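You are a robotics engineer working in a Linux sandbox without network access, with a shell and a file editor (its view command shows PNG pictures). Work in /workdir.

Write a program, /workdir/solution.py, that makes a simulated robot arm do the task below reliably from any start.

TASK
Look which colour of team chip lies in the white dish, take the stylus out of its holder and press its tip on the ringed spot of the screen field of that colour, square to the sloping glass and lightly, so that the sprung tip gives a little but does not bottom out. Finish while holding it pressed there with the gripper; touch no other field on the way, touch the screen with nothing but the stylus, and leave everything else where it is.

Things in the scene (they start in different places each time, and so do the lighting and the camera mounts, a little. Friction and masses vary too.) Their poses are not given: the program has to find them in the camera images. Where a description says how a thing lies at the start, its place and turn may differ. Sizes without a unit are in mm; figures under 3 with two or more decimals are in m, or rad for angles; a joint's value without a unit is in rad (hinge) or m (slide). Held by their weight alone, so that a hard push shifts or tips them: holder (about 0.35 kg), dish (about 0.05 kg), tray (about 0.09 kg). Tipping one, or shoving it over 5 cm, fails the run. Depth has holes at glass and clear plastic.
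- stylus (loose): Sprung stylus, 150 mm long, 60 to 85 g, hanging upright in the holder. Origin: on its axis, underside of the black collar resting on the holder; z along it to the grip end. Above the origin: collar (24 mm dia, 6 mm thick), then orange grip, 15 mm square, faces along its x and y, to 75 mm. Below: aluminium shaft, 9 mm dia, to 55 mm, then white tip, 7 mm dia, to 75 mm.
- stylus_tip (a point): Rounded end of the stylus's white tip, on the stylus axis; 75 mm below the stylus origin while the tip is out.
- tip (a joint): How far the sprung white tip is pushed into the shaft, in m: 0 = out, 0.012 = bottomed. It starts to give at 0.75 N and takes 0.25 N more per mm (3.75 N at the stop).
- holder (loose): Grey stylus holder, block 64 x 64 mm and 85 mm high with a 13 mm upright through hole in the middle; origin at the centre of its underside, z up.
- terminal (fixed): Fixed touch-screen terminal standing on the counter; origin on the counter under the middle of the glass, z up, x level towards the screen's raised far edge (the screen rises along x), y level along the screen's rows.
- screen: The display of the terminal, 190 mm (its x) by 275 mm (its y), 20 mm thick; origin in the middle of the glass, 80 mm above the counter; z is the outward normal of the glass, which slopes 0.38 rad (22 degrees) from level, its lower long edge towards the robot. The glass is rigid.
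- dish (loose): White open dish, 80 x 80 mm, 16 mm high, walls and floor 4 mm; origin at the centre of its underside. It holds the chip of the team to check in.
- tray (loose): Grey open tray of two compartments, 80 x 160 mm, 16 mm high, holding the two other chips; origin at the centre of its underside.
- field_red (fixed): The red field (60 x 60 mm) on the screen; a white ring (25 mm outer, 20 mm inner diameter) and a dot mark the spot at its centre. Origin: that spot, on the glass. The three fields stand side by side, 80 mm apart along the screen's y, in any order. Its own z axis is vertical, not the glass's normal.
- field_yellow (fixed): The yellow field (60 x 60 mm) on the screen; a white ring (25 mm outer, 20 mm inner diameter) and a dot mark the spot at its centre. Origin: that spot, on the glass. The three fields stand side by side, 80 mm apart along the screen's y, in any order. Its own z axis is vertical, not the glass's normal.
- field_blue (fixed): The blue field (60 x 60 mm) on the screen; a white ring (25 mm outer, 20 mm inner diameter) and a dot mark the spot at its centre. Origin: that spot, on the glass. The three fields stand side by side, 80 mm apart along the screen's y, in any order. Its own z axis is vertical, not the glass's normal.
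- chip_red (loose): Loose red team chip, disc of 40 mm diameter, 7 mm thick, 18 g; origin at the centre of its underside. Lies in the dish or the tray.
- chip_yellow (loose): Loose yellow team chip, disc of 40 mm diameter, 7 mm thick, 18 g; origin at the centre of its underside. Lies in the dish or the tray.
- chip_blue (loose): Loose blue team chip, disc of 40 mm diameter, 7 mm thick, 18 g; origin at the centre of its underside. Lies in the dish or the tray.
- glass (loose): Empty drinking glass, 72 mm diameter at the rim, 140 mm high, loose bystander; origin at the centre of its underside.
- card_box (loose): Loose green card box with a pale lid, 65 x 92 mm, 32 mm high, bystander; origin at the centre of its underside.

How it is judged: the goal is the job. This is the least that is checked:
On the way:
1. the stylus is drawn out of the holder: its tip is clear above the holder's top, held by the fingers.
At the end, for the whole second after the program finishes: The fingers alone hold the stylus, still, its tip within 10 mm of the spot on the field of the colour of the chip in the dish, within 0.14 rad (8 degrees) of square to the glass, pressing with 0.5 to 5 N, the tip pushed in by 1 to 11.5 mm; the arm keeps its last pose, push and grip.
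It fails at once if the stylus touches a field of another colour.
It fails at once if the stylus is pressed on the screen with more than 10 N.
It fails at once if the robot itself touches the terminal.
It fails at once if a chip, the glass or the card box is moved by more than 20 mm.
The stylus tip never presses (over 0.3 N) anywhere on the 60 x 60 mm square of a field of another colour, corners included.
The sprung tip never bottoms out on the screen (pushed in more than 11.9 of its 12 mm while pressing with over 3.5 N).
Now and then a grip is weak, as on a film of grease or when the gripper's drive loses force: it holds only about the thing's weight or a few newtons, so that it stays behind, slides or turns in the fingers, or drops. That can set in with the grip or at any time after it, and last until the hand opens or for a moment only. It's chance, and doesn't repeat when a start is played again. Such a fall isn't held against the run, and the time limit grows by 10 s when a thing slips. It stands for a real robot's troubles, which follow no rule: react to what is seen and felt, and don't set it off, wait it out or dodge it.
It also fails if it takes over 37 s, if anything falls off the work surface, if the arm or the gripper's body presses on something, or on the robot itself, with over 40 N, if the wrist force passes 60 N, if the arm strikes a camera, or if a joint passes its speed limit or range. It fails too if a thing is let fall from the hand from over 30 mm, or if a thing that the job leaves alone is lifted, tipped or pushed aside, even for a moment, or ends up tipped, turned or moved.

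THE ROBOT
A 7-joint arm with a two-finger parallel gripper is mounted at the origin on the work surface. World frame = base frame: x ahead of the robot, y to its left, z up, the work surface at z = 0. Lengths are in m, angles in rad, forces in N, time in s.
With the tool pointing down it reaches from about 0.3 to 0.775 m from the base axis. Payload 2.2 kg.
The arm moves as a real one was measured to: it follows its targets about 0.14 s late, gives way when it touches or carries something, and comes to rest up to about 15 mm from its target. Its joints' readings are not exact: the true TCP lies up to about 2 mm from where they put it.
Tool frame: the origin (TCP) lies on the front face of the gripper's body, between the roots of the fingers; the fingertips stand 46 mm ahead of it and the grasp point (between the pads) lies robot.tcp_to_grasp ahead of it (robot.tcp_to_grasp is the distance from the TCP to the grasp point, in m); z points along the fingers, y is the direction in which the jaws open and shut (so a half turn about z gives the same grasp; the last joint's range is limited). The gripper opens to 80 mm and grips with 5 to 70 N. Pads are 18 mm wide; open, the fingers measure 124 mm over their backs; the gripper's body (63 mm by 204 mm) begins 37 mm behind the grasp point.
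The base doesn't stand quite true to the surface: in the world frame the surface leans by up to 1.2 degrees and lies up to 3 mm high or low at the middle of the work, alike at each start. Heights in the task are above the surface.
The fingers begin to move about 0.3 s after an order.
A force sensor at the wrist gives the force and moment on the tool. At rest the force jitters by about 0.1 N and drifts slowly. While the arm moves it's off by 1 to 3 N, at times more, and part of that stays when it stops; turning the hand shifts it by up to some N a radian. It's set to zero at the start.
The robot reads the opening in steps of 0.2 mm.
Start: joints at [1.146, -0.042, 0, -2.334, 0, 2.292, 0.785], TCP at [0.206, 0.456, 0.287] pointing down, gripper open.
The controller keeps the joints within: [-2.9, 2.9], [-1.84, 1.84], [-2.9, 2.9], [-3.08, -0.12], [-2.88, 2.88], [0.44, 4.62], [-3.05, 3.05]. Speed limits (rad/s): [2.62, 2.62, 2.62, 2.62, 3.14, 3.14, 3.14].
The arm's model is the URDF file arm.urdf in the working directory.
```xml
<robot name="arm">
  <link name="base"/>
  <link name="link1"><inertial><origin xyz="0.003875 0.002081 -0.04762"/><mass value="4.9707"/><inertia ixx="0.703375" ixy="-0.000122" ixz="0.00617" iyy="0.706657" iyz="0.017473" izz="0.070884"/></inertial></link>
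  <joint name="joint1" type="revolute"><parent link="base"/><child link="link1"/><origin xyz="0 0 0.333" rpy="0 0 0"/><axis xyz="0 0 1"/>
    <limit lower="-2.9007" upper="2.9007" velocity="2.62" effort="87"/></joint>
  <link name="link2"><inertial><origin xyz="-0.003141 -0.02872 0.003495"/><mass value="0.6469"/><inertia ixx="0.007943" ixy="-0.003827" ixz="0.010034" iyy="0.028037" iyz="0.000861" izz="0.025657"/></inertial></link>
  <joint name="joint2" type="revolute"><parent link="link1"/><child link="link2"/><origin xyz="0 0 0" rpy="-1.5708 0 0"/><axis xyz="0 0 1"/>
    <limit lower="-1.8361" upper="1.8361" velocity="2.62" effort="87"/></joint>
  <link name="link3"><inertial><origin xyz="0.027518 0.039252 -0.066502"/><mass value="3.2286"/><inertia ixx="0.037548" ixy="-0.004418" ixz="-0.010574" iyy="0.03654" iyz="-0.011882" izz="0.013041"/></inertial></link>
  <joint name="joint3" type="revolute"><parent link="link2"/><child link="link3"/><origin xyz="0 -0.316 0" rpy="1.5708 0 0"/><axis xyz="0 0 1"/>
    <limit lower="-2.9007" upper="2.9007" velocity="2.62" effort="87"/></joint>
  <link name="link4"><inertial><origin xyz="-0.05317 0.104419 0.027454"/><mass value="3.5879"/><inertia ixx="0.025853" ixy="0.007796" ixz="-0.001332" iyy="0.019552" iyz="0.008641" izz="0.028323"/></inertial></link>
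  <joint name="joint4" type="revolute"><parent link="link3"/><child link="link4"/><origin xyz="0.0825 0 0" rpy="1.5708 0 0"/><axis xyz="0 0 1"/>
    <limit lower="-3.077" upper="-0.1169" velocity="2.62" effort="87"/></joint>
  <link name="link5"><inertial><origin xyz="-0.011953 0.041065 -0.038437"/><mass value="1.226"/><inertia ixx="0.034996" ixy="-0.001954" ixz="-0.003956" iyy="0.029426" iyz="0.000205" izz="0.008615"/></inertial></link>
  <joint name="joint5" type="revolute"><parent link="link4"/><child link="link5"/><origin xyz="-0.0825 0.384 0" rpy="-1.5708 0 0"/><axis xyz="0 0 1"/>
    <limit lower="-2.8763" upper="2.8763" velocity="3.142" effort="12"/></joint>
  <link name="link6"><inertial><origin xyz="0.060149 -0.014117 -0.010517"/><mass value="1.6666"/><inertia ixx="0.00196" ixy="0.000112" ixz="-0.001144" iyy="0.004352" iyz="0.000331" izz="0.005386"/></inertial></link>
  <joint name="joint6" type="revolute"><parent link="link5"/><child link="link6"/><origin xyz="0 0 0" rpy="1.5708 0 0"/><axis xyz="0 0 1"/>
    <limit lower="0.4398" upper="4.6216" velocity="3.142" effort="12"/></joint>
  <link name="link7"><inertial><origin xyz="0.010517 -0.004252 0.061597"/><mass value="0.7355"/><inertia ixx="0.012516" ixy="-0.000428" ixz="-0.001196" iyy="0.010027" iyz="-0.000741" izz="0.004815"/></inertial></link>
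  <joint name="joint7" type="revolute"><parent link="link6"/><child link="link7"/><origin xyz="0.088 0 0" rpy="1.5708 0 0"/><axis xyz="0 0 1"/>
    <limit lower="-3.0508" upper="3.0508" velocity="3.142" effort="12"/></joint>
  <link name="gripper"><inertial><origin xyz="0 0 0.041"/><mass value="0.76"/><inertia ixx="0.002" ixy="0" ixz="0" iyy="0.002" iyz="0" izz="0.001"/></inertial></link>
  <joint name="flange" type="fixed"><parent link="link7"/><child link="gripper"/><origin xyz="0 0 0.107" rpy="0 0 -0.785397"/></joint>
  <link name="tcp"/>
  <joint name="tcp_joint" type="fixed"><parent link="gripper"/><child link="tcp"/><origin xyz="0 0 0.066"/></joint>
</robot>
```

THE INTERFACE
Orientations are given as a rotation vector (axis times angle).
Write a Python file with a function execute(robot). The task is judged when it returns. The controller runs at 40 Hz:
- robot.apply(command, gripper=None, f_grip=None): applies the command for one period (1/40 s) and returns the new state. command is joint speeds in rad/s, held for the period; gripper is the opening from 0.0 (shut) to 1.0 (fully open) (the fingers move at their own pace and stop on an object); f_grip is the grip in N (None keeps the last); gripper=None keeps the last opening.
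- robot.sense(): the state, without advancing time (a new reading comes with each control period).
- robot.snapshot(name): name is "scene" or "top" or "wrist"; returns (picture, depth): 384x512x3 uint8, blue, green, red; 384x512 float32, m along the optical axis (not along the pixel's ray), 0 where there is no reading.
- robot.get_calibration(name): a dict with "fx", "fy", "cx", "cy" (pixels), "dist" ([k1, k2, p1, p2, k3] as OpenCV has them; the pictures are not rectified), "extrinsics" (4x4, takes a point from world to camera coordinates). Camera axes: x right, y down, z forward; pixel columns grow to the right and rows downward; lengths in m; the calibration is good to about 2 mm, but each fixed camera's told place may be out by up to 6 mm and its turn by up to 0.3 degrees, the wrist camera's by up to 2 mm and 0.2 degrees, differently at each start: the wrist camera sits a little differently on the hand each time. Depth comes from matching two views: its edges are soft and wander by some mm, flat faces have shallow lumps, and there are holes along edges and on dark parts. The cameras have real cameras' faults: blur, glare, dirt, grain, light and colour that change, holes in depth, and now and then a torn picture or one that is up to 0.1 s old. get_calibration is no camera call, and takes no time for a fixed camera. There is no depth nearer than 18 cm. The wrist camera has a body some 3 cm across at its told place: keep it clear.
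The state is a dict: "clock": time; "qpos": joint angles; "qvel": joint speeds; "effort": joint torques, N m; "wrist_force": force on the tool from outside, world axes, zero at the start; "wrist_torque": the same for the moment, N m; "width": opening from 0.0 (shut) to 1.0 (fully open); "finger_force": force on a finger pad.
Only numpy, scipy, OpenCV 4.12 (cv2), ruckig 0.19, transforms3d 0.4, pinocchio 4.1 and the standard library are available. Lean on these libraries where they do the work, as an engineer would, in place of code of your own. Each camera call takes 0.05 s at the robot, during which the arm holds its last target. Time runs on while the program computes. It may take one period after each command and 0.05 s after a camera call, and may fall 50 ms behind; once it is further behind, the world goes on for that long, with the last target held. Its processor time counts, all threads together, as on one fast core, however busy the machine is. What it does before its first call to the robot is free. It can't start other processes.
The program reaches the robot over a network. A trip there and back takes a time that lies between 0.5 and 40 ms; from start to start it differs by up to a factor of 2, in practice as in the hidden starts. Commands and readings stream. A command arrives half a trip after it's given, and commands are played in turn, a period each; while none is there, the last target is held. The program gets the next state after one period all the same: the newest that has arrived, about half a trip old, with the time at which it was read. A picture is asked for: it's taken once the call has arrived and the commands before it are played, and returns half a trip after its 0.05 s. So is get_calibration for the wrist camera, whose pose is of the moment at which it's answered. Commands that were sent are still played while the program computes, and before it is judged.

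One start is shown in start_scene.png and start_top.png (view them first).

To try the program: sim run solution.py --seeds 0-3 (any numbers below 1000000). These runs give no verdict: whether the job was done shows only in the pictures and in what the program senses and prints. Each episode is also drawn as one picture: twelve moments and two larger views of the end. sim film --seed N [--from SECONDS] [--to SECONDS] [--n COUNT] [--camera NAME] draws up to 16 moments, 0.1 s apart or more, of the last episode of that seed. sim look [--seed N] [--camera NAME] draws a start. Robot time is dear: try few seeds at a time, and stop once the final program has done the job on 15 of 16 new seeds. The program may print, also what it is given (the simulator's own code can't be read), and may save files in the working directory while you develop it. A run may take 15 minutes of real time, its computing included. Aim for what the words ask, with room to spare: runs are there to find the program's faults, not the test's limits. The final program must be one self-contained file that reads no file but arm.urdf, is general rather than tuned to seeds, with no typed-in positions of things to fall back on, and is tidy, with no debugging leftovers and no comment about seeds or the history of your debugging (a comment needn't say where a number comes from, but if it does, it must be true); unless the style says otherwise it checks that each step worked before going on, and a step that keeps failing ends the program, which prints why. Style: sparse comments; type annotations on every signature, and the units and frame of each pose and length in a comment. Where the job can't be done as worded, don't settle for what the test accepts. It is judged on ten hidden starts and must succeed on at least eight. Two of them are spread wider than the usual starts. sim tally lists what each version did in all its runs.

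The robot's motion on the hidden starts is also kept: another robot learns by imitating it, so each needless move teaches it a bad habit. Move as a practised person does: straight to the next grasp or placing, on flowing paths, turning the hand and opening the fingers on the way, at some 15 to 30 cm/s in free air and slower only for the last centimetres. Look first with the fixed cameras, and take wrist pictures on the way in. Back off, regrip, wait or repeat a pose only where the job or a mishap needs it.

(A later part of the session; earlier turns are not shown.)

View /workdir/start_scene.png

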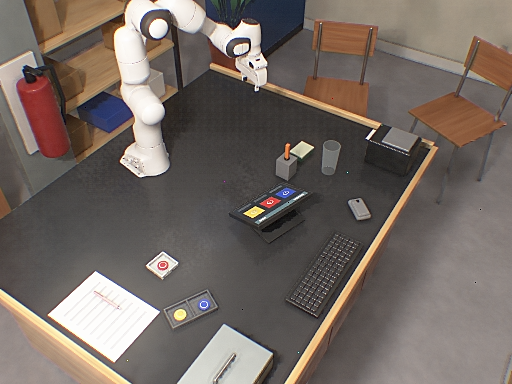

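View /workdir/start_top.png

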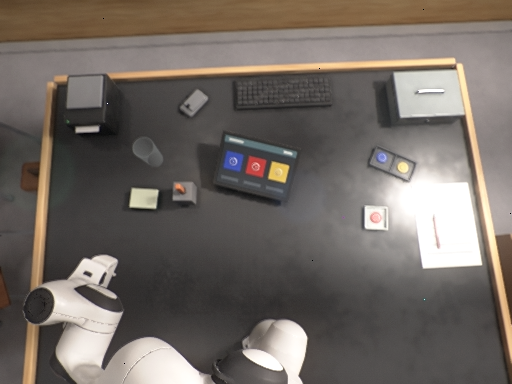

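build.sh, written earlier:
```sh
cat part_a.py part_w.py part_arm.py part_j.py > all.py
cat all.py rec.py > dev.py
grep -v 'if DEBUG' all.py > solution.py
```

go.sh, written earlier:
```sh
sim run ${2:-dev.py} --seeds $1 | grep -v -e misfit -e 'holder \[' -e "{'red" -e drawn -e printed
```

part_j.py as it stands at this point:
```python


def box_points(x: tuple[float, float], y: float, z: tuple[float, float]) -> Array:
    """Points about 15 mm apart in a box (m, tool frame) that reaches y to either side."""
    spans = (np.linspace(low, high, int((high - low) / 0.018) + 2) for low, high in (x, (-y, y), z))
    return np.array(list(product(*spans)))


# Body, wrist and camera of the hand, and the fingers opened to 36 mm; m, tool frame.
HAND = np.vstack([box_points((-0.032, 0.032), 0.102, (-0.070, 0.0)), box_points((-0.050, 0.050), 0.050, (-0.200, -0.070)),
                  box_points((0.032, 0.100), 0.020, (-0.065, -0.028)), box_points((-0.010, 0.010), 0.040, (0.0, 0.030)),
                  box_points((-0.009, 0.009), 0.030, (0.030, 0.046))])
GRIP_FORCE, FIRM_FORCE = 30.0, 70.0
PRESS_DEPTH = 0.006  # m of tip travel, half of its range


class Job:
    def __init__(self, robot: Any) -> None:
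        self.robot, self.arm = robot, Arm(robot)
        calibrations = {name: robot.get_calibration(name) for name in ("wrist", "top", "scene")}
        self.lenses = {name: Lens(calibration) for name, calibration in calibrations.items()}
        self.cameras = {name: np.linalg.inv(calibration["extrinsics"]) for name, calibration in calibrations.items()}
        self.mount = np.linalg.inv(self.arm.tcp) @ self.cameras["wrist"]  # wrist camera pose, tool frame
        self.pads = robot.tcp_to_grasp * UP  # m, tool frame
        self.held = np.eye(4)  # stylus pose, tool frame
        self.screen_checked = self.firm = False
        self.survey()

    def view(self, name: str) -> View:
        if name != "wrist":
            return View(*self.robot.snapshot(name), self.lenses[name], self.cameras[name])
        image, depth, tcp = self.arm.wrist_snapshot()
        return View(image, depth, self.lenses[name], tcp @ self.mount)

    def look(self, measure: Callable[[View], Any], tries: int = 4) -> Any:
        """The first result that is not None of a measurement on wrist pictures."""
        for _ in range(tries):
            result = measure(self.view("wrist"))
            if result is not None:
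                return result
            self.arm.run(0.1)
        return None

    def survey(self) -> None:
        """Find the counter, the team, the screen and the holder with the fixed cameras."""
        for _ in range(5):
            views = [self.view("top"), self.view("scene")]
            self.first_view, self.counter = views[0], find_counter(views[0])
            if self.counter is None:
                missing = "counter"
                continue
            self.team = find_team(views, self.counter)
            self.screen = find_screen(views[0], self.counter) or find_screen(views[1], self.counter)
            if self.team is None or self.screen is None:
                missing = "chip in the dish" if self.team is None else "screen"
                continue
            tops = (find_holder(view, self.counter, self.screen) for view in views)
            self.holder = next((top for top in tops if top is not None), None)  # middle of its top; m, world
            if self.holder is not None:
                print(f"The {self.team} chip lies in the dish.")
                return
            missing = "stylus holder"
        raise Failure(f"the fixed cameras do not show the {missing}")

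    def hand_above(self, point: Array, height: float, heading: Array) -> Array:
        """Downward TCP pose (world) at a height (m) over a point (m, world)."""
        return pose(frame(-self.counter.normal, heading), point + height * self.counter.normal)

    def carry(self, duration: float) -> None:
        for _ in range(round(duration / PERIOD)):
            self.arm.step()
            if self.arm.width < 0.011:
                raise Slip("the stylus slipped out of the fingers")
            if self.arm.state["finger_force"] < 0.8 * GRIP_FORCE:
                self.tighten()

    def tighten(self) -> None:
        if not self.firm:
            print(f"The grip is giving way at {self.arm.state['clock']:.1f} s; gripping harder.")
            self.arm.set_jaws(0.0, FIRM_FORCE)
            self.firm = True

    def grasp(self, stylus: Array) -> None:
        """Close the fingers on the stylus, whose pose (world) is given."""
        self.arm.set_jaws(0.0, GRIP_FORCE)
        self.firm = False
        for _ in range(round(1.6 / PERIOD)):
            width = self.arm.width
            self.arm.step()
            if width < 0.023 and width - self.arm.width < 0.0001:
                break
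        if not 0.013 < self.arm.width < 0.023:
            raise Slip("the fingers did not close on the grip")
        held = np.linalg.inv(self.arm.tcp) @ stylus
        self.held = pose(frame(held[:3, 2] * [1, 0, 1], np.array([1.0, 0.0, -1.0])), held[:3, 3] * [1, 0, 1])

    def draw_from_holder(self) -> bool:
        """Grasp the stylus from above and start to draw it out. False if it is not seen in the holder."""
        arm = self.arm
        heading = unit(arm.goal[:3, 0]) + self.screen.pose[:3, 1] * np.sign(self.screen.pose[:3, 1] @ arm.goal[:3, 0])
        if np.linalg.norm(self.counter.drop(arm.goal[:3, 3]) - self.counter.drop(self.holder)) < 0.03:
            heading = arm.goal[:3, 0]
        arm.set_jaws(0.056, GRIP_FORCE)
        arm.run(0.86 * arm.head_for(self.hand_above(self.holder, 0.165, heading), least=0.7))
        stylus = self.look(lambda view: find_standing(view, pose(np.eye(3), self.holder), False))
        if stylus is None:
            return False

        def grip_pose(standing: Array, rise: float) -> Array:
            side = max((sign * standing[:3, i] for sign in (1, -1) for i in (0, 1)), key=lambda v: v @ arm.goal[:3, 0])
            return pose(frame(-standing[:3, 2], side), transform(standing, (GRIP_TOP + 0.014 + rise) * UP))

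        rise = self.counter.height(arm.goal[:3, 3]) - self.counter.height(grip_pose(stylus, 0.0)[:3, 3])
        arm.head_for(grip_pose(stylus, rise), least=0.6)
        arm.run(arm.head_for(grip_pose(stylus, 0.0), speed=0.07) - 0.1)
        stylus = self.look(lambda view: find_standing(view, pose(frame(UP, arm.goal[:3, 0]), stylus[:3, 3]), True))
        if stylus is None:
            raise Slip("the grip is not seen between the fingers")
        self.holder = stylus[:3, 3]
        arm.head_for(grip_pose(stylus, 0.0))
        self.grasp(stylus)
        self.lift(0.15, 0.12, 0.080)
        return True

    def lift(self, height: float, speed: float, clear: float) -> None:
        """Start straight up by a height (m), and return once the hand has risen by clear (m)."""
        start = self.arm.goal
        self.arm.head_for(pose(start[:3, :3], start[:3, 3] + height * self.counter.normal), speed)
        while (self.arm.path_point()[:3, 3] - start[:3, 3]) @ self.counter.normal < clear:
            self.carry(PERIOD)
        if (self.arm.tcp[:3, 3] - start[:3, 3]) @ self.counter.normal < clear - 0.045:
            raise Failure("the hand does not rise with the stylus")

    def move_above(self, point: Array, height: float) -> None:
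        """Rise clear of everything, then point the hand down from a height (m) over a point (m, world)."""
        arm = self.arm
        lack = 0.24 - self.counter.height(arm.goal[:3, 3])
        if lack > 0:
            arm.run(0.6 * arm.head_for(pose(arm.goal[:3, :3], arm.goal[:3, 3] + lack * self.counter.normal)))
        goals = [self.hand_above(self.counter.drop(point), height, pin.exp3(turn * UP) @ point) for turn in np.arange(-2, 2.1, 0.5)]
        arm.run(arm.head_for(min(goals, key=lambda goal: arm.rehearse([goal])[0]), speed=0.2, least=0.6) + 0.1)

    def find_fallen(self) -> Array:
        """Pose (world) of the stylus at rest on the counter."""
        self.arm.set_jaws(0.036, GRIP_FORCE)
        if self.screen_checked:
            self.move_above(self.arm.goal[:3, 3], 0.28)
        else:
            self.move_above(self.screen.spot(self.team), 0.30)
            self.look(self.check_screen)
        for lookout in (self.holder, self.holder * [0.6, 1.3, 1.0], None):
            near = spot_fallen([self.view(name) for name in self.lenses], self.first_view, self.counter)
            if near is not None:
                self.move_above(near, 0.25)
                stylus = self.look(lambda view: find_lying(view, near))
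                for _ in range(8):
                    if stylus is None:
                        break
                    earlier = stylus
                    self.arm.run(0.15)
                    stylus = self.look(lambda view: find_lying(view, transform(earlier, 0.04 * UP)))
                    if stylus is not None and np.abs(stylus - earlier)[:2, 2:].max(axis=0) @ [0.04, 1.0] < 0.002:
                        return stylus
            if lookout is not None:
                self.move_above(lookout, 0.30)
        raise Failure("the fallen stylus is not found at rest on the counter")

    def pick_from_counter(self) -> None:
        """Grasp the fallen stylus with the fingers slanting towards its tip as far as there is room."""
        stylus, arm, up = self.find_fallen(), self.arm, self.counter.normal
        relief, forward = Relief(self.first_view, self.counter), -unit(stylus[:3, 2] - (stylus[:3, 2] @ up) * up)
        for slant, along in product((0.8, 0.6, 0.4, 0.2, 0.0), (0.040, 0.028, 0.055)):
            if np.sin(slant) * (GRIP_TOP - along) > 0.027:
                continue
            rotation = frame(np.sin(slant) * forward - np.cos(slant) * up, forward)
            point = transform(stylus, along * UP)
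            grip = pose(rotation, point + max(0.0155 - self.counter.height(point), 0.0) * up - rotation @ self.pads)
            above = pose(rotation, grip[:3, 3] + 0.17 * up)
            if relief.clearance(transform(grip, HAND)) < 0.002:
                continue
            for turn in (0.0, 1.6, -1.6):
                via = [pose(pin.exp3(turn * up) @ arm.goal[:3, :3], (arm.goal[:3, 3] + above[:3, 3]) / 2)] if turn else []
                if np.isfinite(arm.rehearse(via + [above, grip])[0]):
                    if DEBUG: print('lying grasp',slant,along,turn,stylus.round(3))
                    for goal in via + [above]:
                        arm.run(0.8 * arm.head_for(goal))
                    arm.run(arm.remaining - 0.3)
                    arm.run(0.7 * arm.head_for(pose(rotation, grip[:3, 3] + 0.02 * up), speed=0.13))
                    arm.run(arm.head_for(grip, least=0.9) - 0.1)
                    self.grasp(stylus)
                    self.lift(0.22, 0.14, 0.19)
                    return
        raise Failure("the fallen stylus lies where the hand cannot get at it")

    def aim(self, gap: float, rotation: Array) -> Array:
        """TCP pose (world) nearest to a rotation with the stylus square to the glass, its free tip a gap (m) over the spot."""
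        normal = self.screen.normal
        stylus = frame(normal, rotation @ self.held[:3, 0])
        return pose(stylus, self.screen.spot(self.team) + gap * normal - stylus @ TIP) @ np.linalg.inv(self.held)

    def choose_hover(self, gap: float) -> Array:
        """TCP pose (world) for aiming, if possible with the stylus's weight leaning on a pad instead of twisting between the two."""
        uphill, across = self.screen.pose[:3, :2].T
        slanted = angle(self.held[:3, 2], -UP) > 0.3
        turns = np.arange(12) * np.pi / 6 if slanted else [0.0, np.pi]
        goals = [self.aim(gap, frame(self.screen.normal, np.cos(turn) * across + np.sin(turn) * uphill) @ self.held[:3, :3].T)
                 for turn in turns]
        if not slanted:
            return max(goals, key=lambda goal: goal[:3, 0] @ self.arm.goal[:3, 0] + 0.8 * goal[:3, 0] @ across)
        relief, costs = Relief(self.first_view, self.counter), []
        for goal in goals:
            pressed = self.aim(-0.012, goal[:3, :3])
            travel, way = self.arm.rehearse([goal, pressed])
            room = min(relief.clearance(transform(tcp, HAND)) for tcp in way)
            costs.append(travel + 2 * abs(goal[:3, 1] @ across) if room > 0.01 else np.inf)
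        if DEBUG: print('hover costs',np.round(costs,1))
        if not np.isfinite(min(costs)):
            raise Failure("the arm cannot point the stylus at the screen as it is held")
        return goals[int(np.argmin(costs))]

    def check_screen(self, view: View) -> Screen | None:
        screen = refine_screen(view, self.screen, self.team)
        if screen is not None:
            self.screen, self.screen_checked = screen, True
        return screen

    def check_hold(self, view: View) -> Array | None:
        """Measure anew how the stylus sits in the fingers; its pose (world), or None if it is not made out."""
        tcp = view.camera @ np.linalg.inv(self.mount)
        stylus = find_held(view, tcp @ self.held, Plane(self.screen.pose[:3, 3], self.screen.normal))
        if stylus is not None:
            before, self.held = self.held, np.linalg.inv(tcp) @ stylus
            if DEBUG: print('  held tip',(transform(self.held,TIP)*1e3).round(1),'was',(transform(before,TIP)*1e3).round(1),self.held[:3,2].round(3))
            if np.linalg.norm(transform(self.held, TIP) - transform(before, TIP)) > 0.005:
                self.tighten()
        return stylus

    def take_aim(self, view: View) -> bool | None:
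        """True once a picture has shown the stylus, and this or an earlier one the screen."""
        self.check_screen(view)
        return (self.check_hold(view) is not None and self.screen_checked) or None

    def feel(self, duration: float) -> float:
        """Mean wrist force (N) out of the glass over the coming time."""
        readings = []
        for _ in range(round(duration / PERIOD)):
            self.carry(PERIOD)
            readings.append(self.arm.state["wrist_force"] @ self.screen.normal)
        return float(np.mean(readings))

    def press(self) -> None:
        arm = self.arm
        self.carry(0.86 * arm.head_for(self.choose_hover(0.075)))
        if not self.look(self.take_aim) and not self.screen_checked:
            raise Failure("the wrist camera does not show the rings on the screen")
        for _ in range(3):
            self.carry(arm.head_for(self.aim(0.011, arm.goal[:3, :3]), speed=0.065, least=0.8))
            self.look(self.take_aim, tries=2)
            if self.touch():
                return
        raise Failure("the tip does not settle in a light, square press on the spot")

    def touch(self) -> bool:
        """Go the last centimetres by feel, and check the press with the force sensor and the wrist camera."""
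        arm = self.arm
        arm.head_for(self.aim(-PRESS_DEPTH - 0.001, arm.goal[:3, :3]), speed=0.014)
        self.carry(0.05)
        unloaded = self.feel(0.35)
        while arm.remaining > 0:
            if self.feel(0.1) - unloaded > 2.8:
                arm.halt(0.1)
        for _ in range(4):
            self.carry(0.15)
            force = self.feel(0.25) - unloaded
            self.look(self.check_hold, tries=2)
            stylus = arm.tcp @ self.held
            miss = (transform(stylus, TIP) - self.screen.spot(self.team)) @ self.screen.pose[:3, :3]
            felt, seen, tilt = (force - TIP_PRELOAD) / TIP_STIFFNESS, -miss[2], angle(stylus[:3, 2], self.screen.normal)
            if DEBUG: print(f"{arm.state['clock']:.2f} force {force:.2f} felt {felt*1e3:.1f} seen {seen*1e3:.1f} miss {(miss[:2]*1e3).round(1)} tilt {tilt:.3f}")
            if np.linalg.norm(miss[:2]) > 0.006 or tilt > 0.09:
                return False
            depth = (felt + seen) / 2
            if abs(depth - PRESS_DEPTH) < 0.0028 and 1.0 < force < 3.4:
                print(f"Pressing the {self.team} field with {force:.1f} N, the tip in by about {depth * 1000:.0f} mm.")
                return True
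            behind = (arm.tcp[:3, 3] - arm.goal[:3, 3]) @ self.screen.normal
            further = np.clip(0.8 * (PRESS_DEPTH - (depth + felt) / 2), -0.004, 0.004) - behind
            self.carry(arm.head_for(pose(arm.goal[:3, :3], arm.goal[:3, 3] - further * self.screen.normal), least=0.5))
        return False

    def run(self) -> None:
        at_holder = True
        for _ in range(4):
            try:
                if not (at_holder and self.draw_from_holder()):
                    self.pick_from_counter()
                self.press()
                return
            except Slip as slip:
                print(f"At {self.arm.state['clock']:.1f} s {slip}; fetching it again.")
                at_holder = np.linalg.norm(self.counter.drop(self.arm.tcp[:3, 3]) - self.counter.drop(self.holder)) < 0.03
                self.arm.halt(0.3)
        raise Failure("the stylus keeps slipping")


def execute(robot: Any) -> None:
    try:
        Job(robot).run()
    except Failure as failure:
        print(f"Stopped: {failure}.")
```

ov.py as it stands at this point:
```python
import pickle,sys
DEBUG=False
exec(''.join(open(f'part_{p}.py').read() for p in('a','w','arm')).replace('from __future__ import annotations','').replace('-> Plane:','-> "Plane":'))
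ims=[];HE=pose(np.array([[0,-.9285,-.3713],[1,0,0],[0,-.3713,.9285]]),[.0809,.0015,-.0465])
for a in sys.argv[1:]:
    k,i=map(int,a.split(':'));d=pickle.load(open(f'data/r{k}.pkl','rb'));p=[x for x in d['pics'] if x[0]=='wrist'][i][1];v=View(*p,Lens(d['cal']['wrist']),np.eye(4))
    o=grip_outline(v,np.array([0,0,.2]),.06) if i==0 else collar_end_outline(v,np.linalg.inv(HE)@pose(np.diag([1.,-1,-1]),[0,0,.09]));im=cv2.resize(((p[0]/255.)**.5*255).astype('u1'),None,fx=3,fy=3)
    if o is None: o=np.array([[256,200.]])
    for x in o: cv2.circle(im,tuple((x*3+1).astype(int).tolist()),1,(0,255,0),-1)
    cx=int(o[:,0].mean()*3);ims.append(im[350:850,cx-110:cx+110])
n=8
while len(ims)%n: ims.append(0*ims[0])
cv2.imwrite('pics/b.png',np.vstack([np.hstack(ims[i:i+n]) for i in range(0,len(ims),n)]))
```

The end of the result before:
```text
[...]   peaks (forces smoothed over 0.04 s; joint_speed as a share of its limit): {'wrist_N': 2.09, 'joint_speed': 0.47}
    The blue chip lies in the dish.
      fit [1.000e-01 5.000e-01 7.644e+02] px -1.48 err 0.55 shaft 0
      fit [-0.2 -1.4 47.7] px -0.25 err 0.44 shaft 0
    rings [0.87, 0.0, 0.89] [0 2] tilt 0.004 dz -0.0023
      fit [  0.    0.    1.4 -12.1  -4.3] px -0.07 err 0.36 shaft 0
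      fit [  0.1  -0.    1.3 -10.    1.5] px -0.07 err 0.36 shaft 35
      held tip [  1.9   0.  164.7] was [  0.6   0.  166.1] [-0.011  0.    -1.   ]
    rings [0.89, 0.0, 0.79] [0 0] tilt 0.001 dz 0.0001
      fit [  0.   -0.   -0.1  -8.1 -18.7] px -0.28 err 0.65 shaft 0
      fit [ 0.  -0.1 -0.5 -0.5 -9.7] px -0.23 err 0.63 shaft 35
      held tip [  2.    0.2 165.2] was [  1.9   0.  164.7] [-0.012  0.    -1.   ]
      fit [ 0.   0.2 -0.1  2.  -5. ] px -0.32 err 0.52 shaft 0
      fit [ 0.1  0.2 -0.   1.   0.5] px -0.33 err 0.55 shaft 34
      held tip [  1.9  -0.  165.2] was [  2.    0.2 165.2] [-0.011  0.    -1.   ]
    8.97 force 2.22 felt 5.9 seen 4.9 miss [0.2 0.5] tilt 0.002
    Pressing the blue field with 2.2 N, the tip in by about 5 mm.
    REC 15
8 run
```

```bash
cd /workdir; python3 - <<'E'
j=open('part_j.py').read()
j=j.replace("-PRESS_DEPTH - 0.001,","-PRESS_DEPTH - 0.0018,")
j=j.replace("""            before, self.held = self.held, np.linalg.inv(tcp) @ stylus
""","""            before = self.held
            self.note_hold(tcp, stylus)
""")
j=j.replace("""        held = np.linalg.inv(self.arm.tcp) @ stylus
        self.held = pose(frame(held[:3, 2] * [1, 0, 1], np.array([1.0, 0.0, -1.0])), held[:3, 3] * [1, 0, 1])
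""","""        self.note_hold(self.arm.tcp, stylus)
        self.held[1, 3] = 0.0

    def note_hold(self, tcp: Array, stylus: Array) -> None:
        \"\"\"From the poses (world) of the TCP and the stylus, keep how it lies flat between the pads.\"\"\"
        held = np.linalg.inv(tcp) @ stylus
        self.held = pose(frame(held[:3, 2] * [1, 0, 1], np.array([1.0, 0.0, -1.0])), held[:3, 3])
""")
open('part_j.py','w').write(j)
E
cat > inject.py <<'E'
_apply=_Rec.apply
def _inj(s,c,**k):
    st=s.r.sense()
    if not hasattr(s,'t0') and st['finger_force']>5: s.t0=st['clock'];s.ph=0
    if hasattr(s,'t0'):
        dt=st['clock']-s.t0
        if s.ph==0 and dt>T_OPEN: k=dict(gripper=.24);s.ph=1;print('INJECT',st['clock'])
        elif s.ph==1:
            k={}
            if dt>T_OPEN+T_LEN: k=dict(gripper=0.);s.ph=2
    return _apply(s,c,**k)
_Rec.apply=_inj
E
cat > inj.sh <<'E'
sh build.sh; (cat dev.py inject.py; echo "T_OPEN=$2;T_LEN=$3") > dev_inj.py; sh go.sh $1 dev_inj.py
E
sh inj.sh 29 0 0.4; sh inj.sh 31 1.3 0.3; sed -i 's/grip_outline(v,np.array(\[0,0,.2\]),.06)/grip_outline(v,np.linalg.inv(HE)@pose(np.diag([1.,-1,-1]),[0,0,.165]),.05)/' ov.py; python3 ov.py 10:3 10:4 10:5 12:0 12:1 17:0 13:3 16:2
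```

View /workdir/pics/b.png

```text
seed 29: ran (13.05 s, 0.22 s of it while the program computed)
  peaks (forces smoothed over 0.04 s; joint_speed as a share of its limit): {'wrist_N': 2.21, 'joint_speed': 0.31}
    The yellow chip lies in the dish.
      fit [ 1.000e-01  3.000e-01 -2.901e+02] px -0.38 err 1.15 shaft 0
      fit [  2.1   0.5 -20.2] px -0.7 err 1.18 shaft 0
    INJECT 3.425
    The grip is giving way at 3.6 s; gripping harder.
    At 4.3 s the stylus slipped out of the fingers; fetching it again.
      fit [   0.4    0.9 -305.9] px -0.2 err 0.41 shaft 0
      fit [-0.6  0.1 -3.5] px -0.51 err 0.2 shaft 0
    rings [0.86, 0.77, 0.21] [ 2 -4] tilt 0.002 dz -0.005
      fit [ 0.  -0.3  0.2 -2.5  3. ] px -0.38 err 0.31 shaft 0
      fit [ 0.  -0.3  0.7 -9.9 -0.1] px -0.43 err 0.33 shaft 36
      held tip [  1.6   0.3 165.6] was [  0.4   0.  166.3] [-0.011 -0.    -1.   ]
    rings [0.89, 0.76, 0.0] [0 1] tilt 0.001 dz -0.0001
      fit [-0.  -0.1 -0.7  9.8  7.7] px -0.58 err 0.24 shaft 0
      fit [-0.  -0.  -0.3  1.9  6.7] px -0.62 err 0.23 shaft 37
      held tip [  1.4   0.4 165.9] was [  1.6   0.3 165.6] [-0.009 -0.    -1.   ]
      fit [-0.   0.  -0.4  6.5 11.6] px -0.62 err 0.28 shaft 0
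      fit [ 0.   0.  -0.  -0.3 11. ] px -0.66 err 0.28 shaft 38
      held tip [  1.4   0.3 165.9] was [  1.4   0.4 165.9] [-0.009  0.    -1.   ]
    11.75 force 2.18 felt 5.7 seen 6.0 miss [ 0.4 -0.1] tilt 0.003
    Pressing the yellow field with 2.2 N, the tip in by about 6 mm.
    REC 18
1 run
seed 31: ran (20.48 s, 0.29 s of it while the program computed)
  peaks (forces smoothed over 0.04 s; joint_speed as a share of its limit): {'wrist_N': 1.97, 'joint_speed': 0.31}
    The yellow chip lies in the dish.
      fit [-2.e-01  6.e-01 -3.e+02] px -0.55 err 0.51 shaft 0
      fit [-0.6  0.9 33.5] px -0.32 err 0.39 shaft 0
    INJECT 5.2667
    The grip is giving way at 5.6 s; gripping harder.
    At 6.0 s the stylus slipped out of the fingers; fetching it again.
    rings [0.91, 0.86, 0.9] [-6 -2] tilt 0.002 dz 0.004
      fit [ -1.4   2.8   1.    5.6 -30.3 732.4] px -1.8 err 2.16 shaft 35
      fit [ -1.6   2.5   1.9 -33.2  -6.2 687.2] px -1.41 err 2.65 shaft 35
      fit [-6.000e-01  2.000e+00  1.100e+00 -3.650e+01  9.900e+00  6.471e+02] px -1.4 err 2.76 shaft 38
      fit [ -0.8   1.8   1.5 -40.6  -4.  685.4] px -1.44 err 2.94 shaft 33
      fit [ -0.9   2.    1.8 -48.2  15.3 695.4] px -1.5 err 3.01 shaft 27
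      fit [-1.000e+00  1.200e+00 -4.000e-01 -2.280e+01  3.370e+01  6.871e+02] px -0.9 err 3.81 shaft 33
      fit [-6.000e-01  1.600e+00 -3.000e-01 -4.100e+01 -3.200e+00  6.604e+02] px -0.72 err 3.86 shaft 26
    Stopped: the fallen stylus is not found at rest on the counter.
    REC 19
1 run
```

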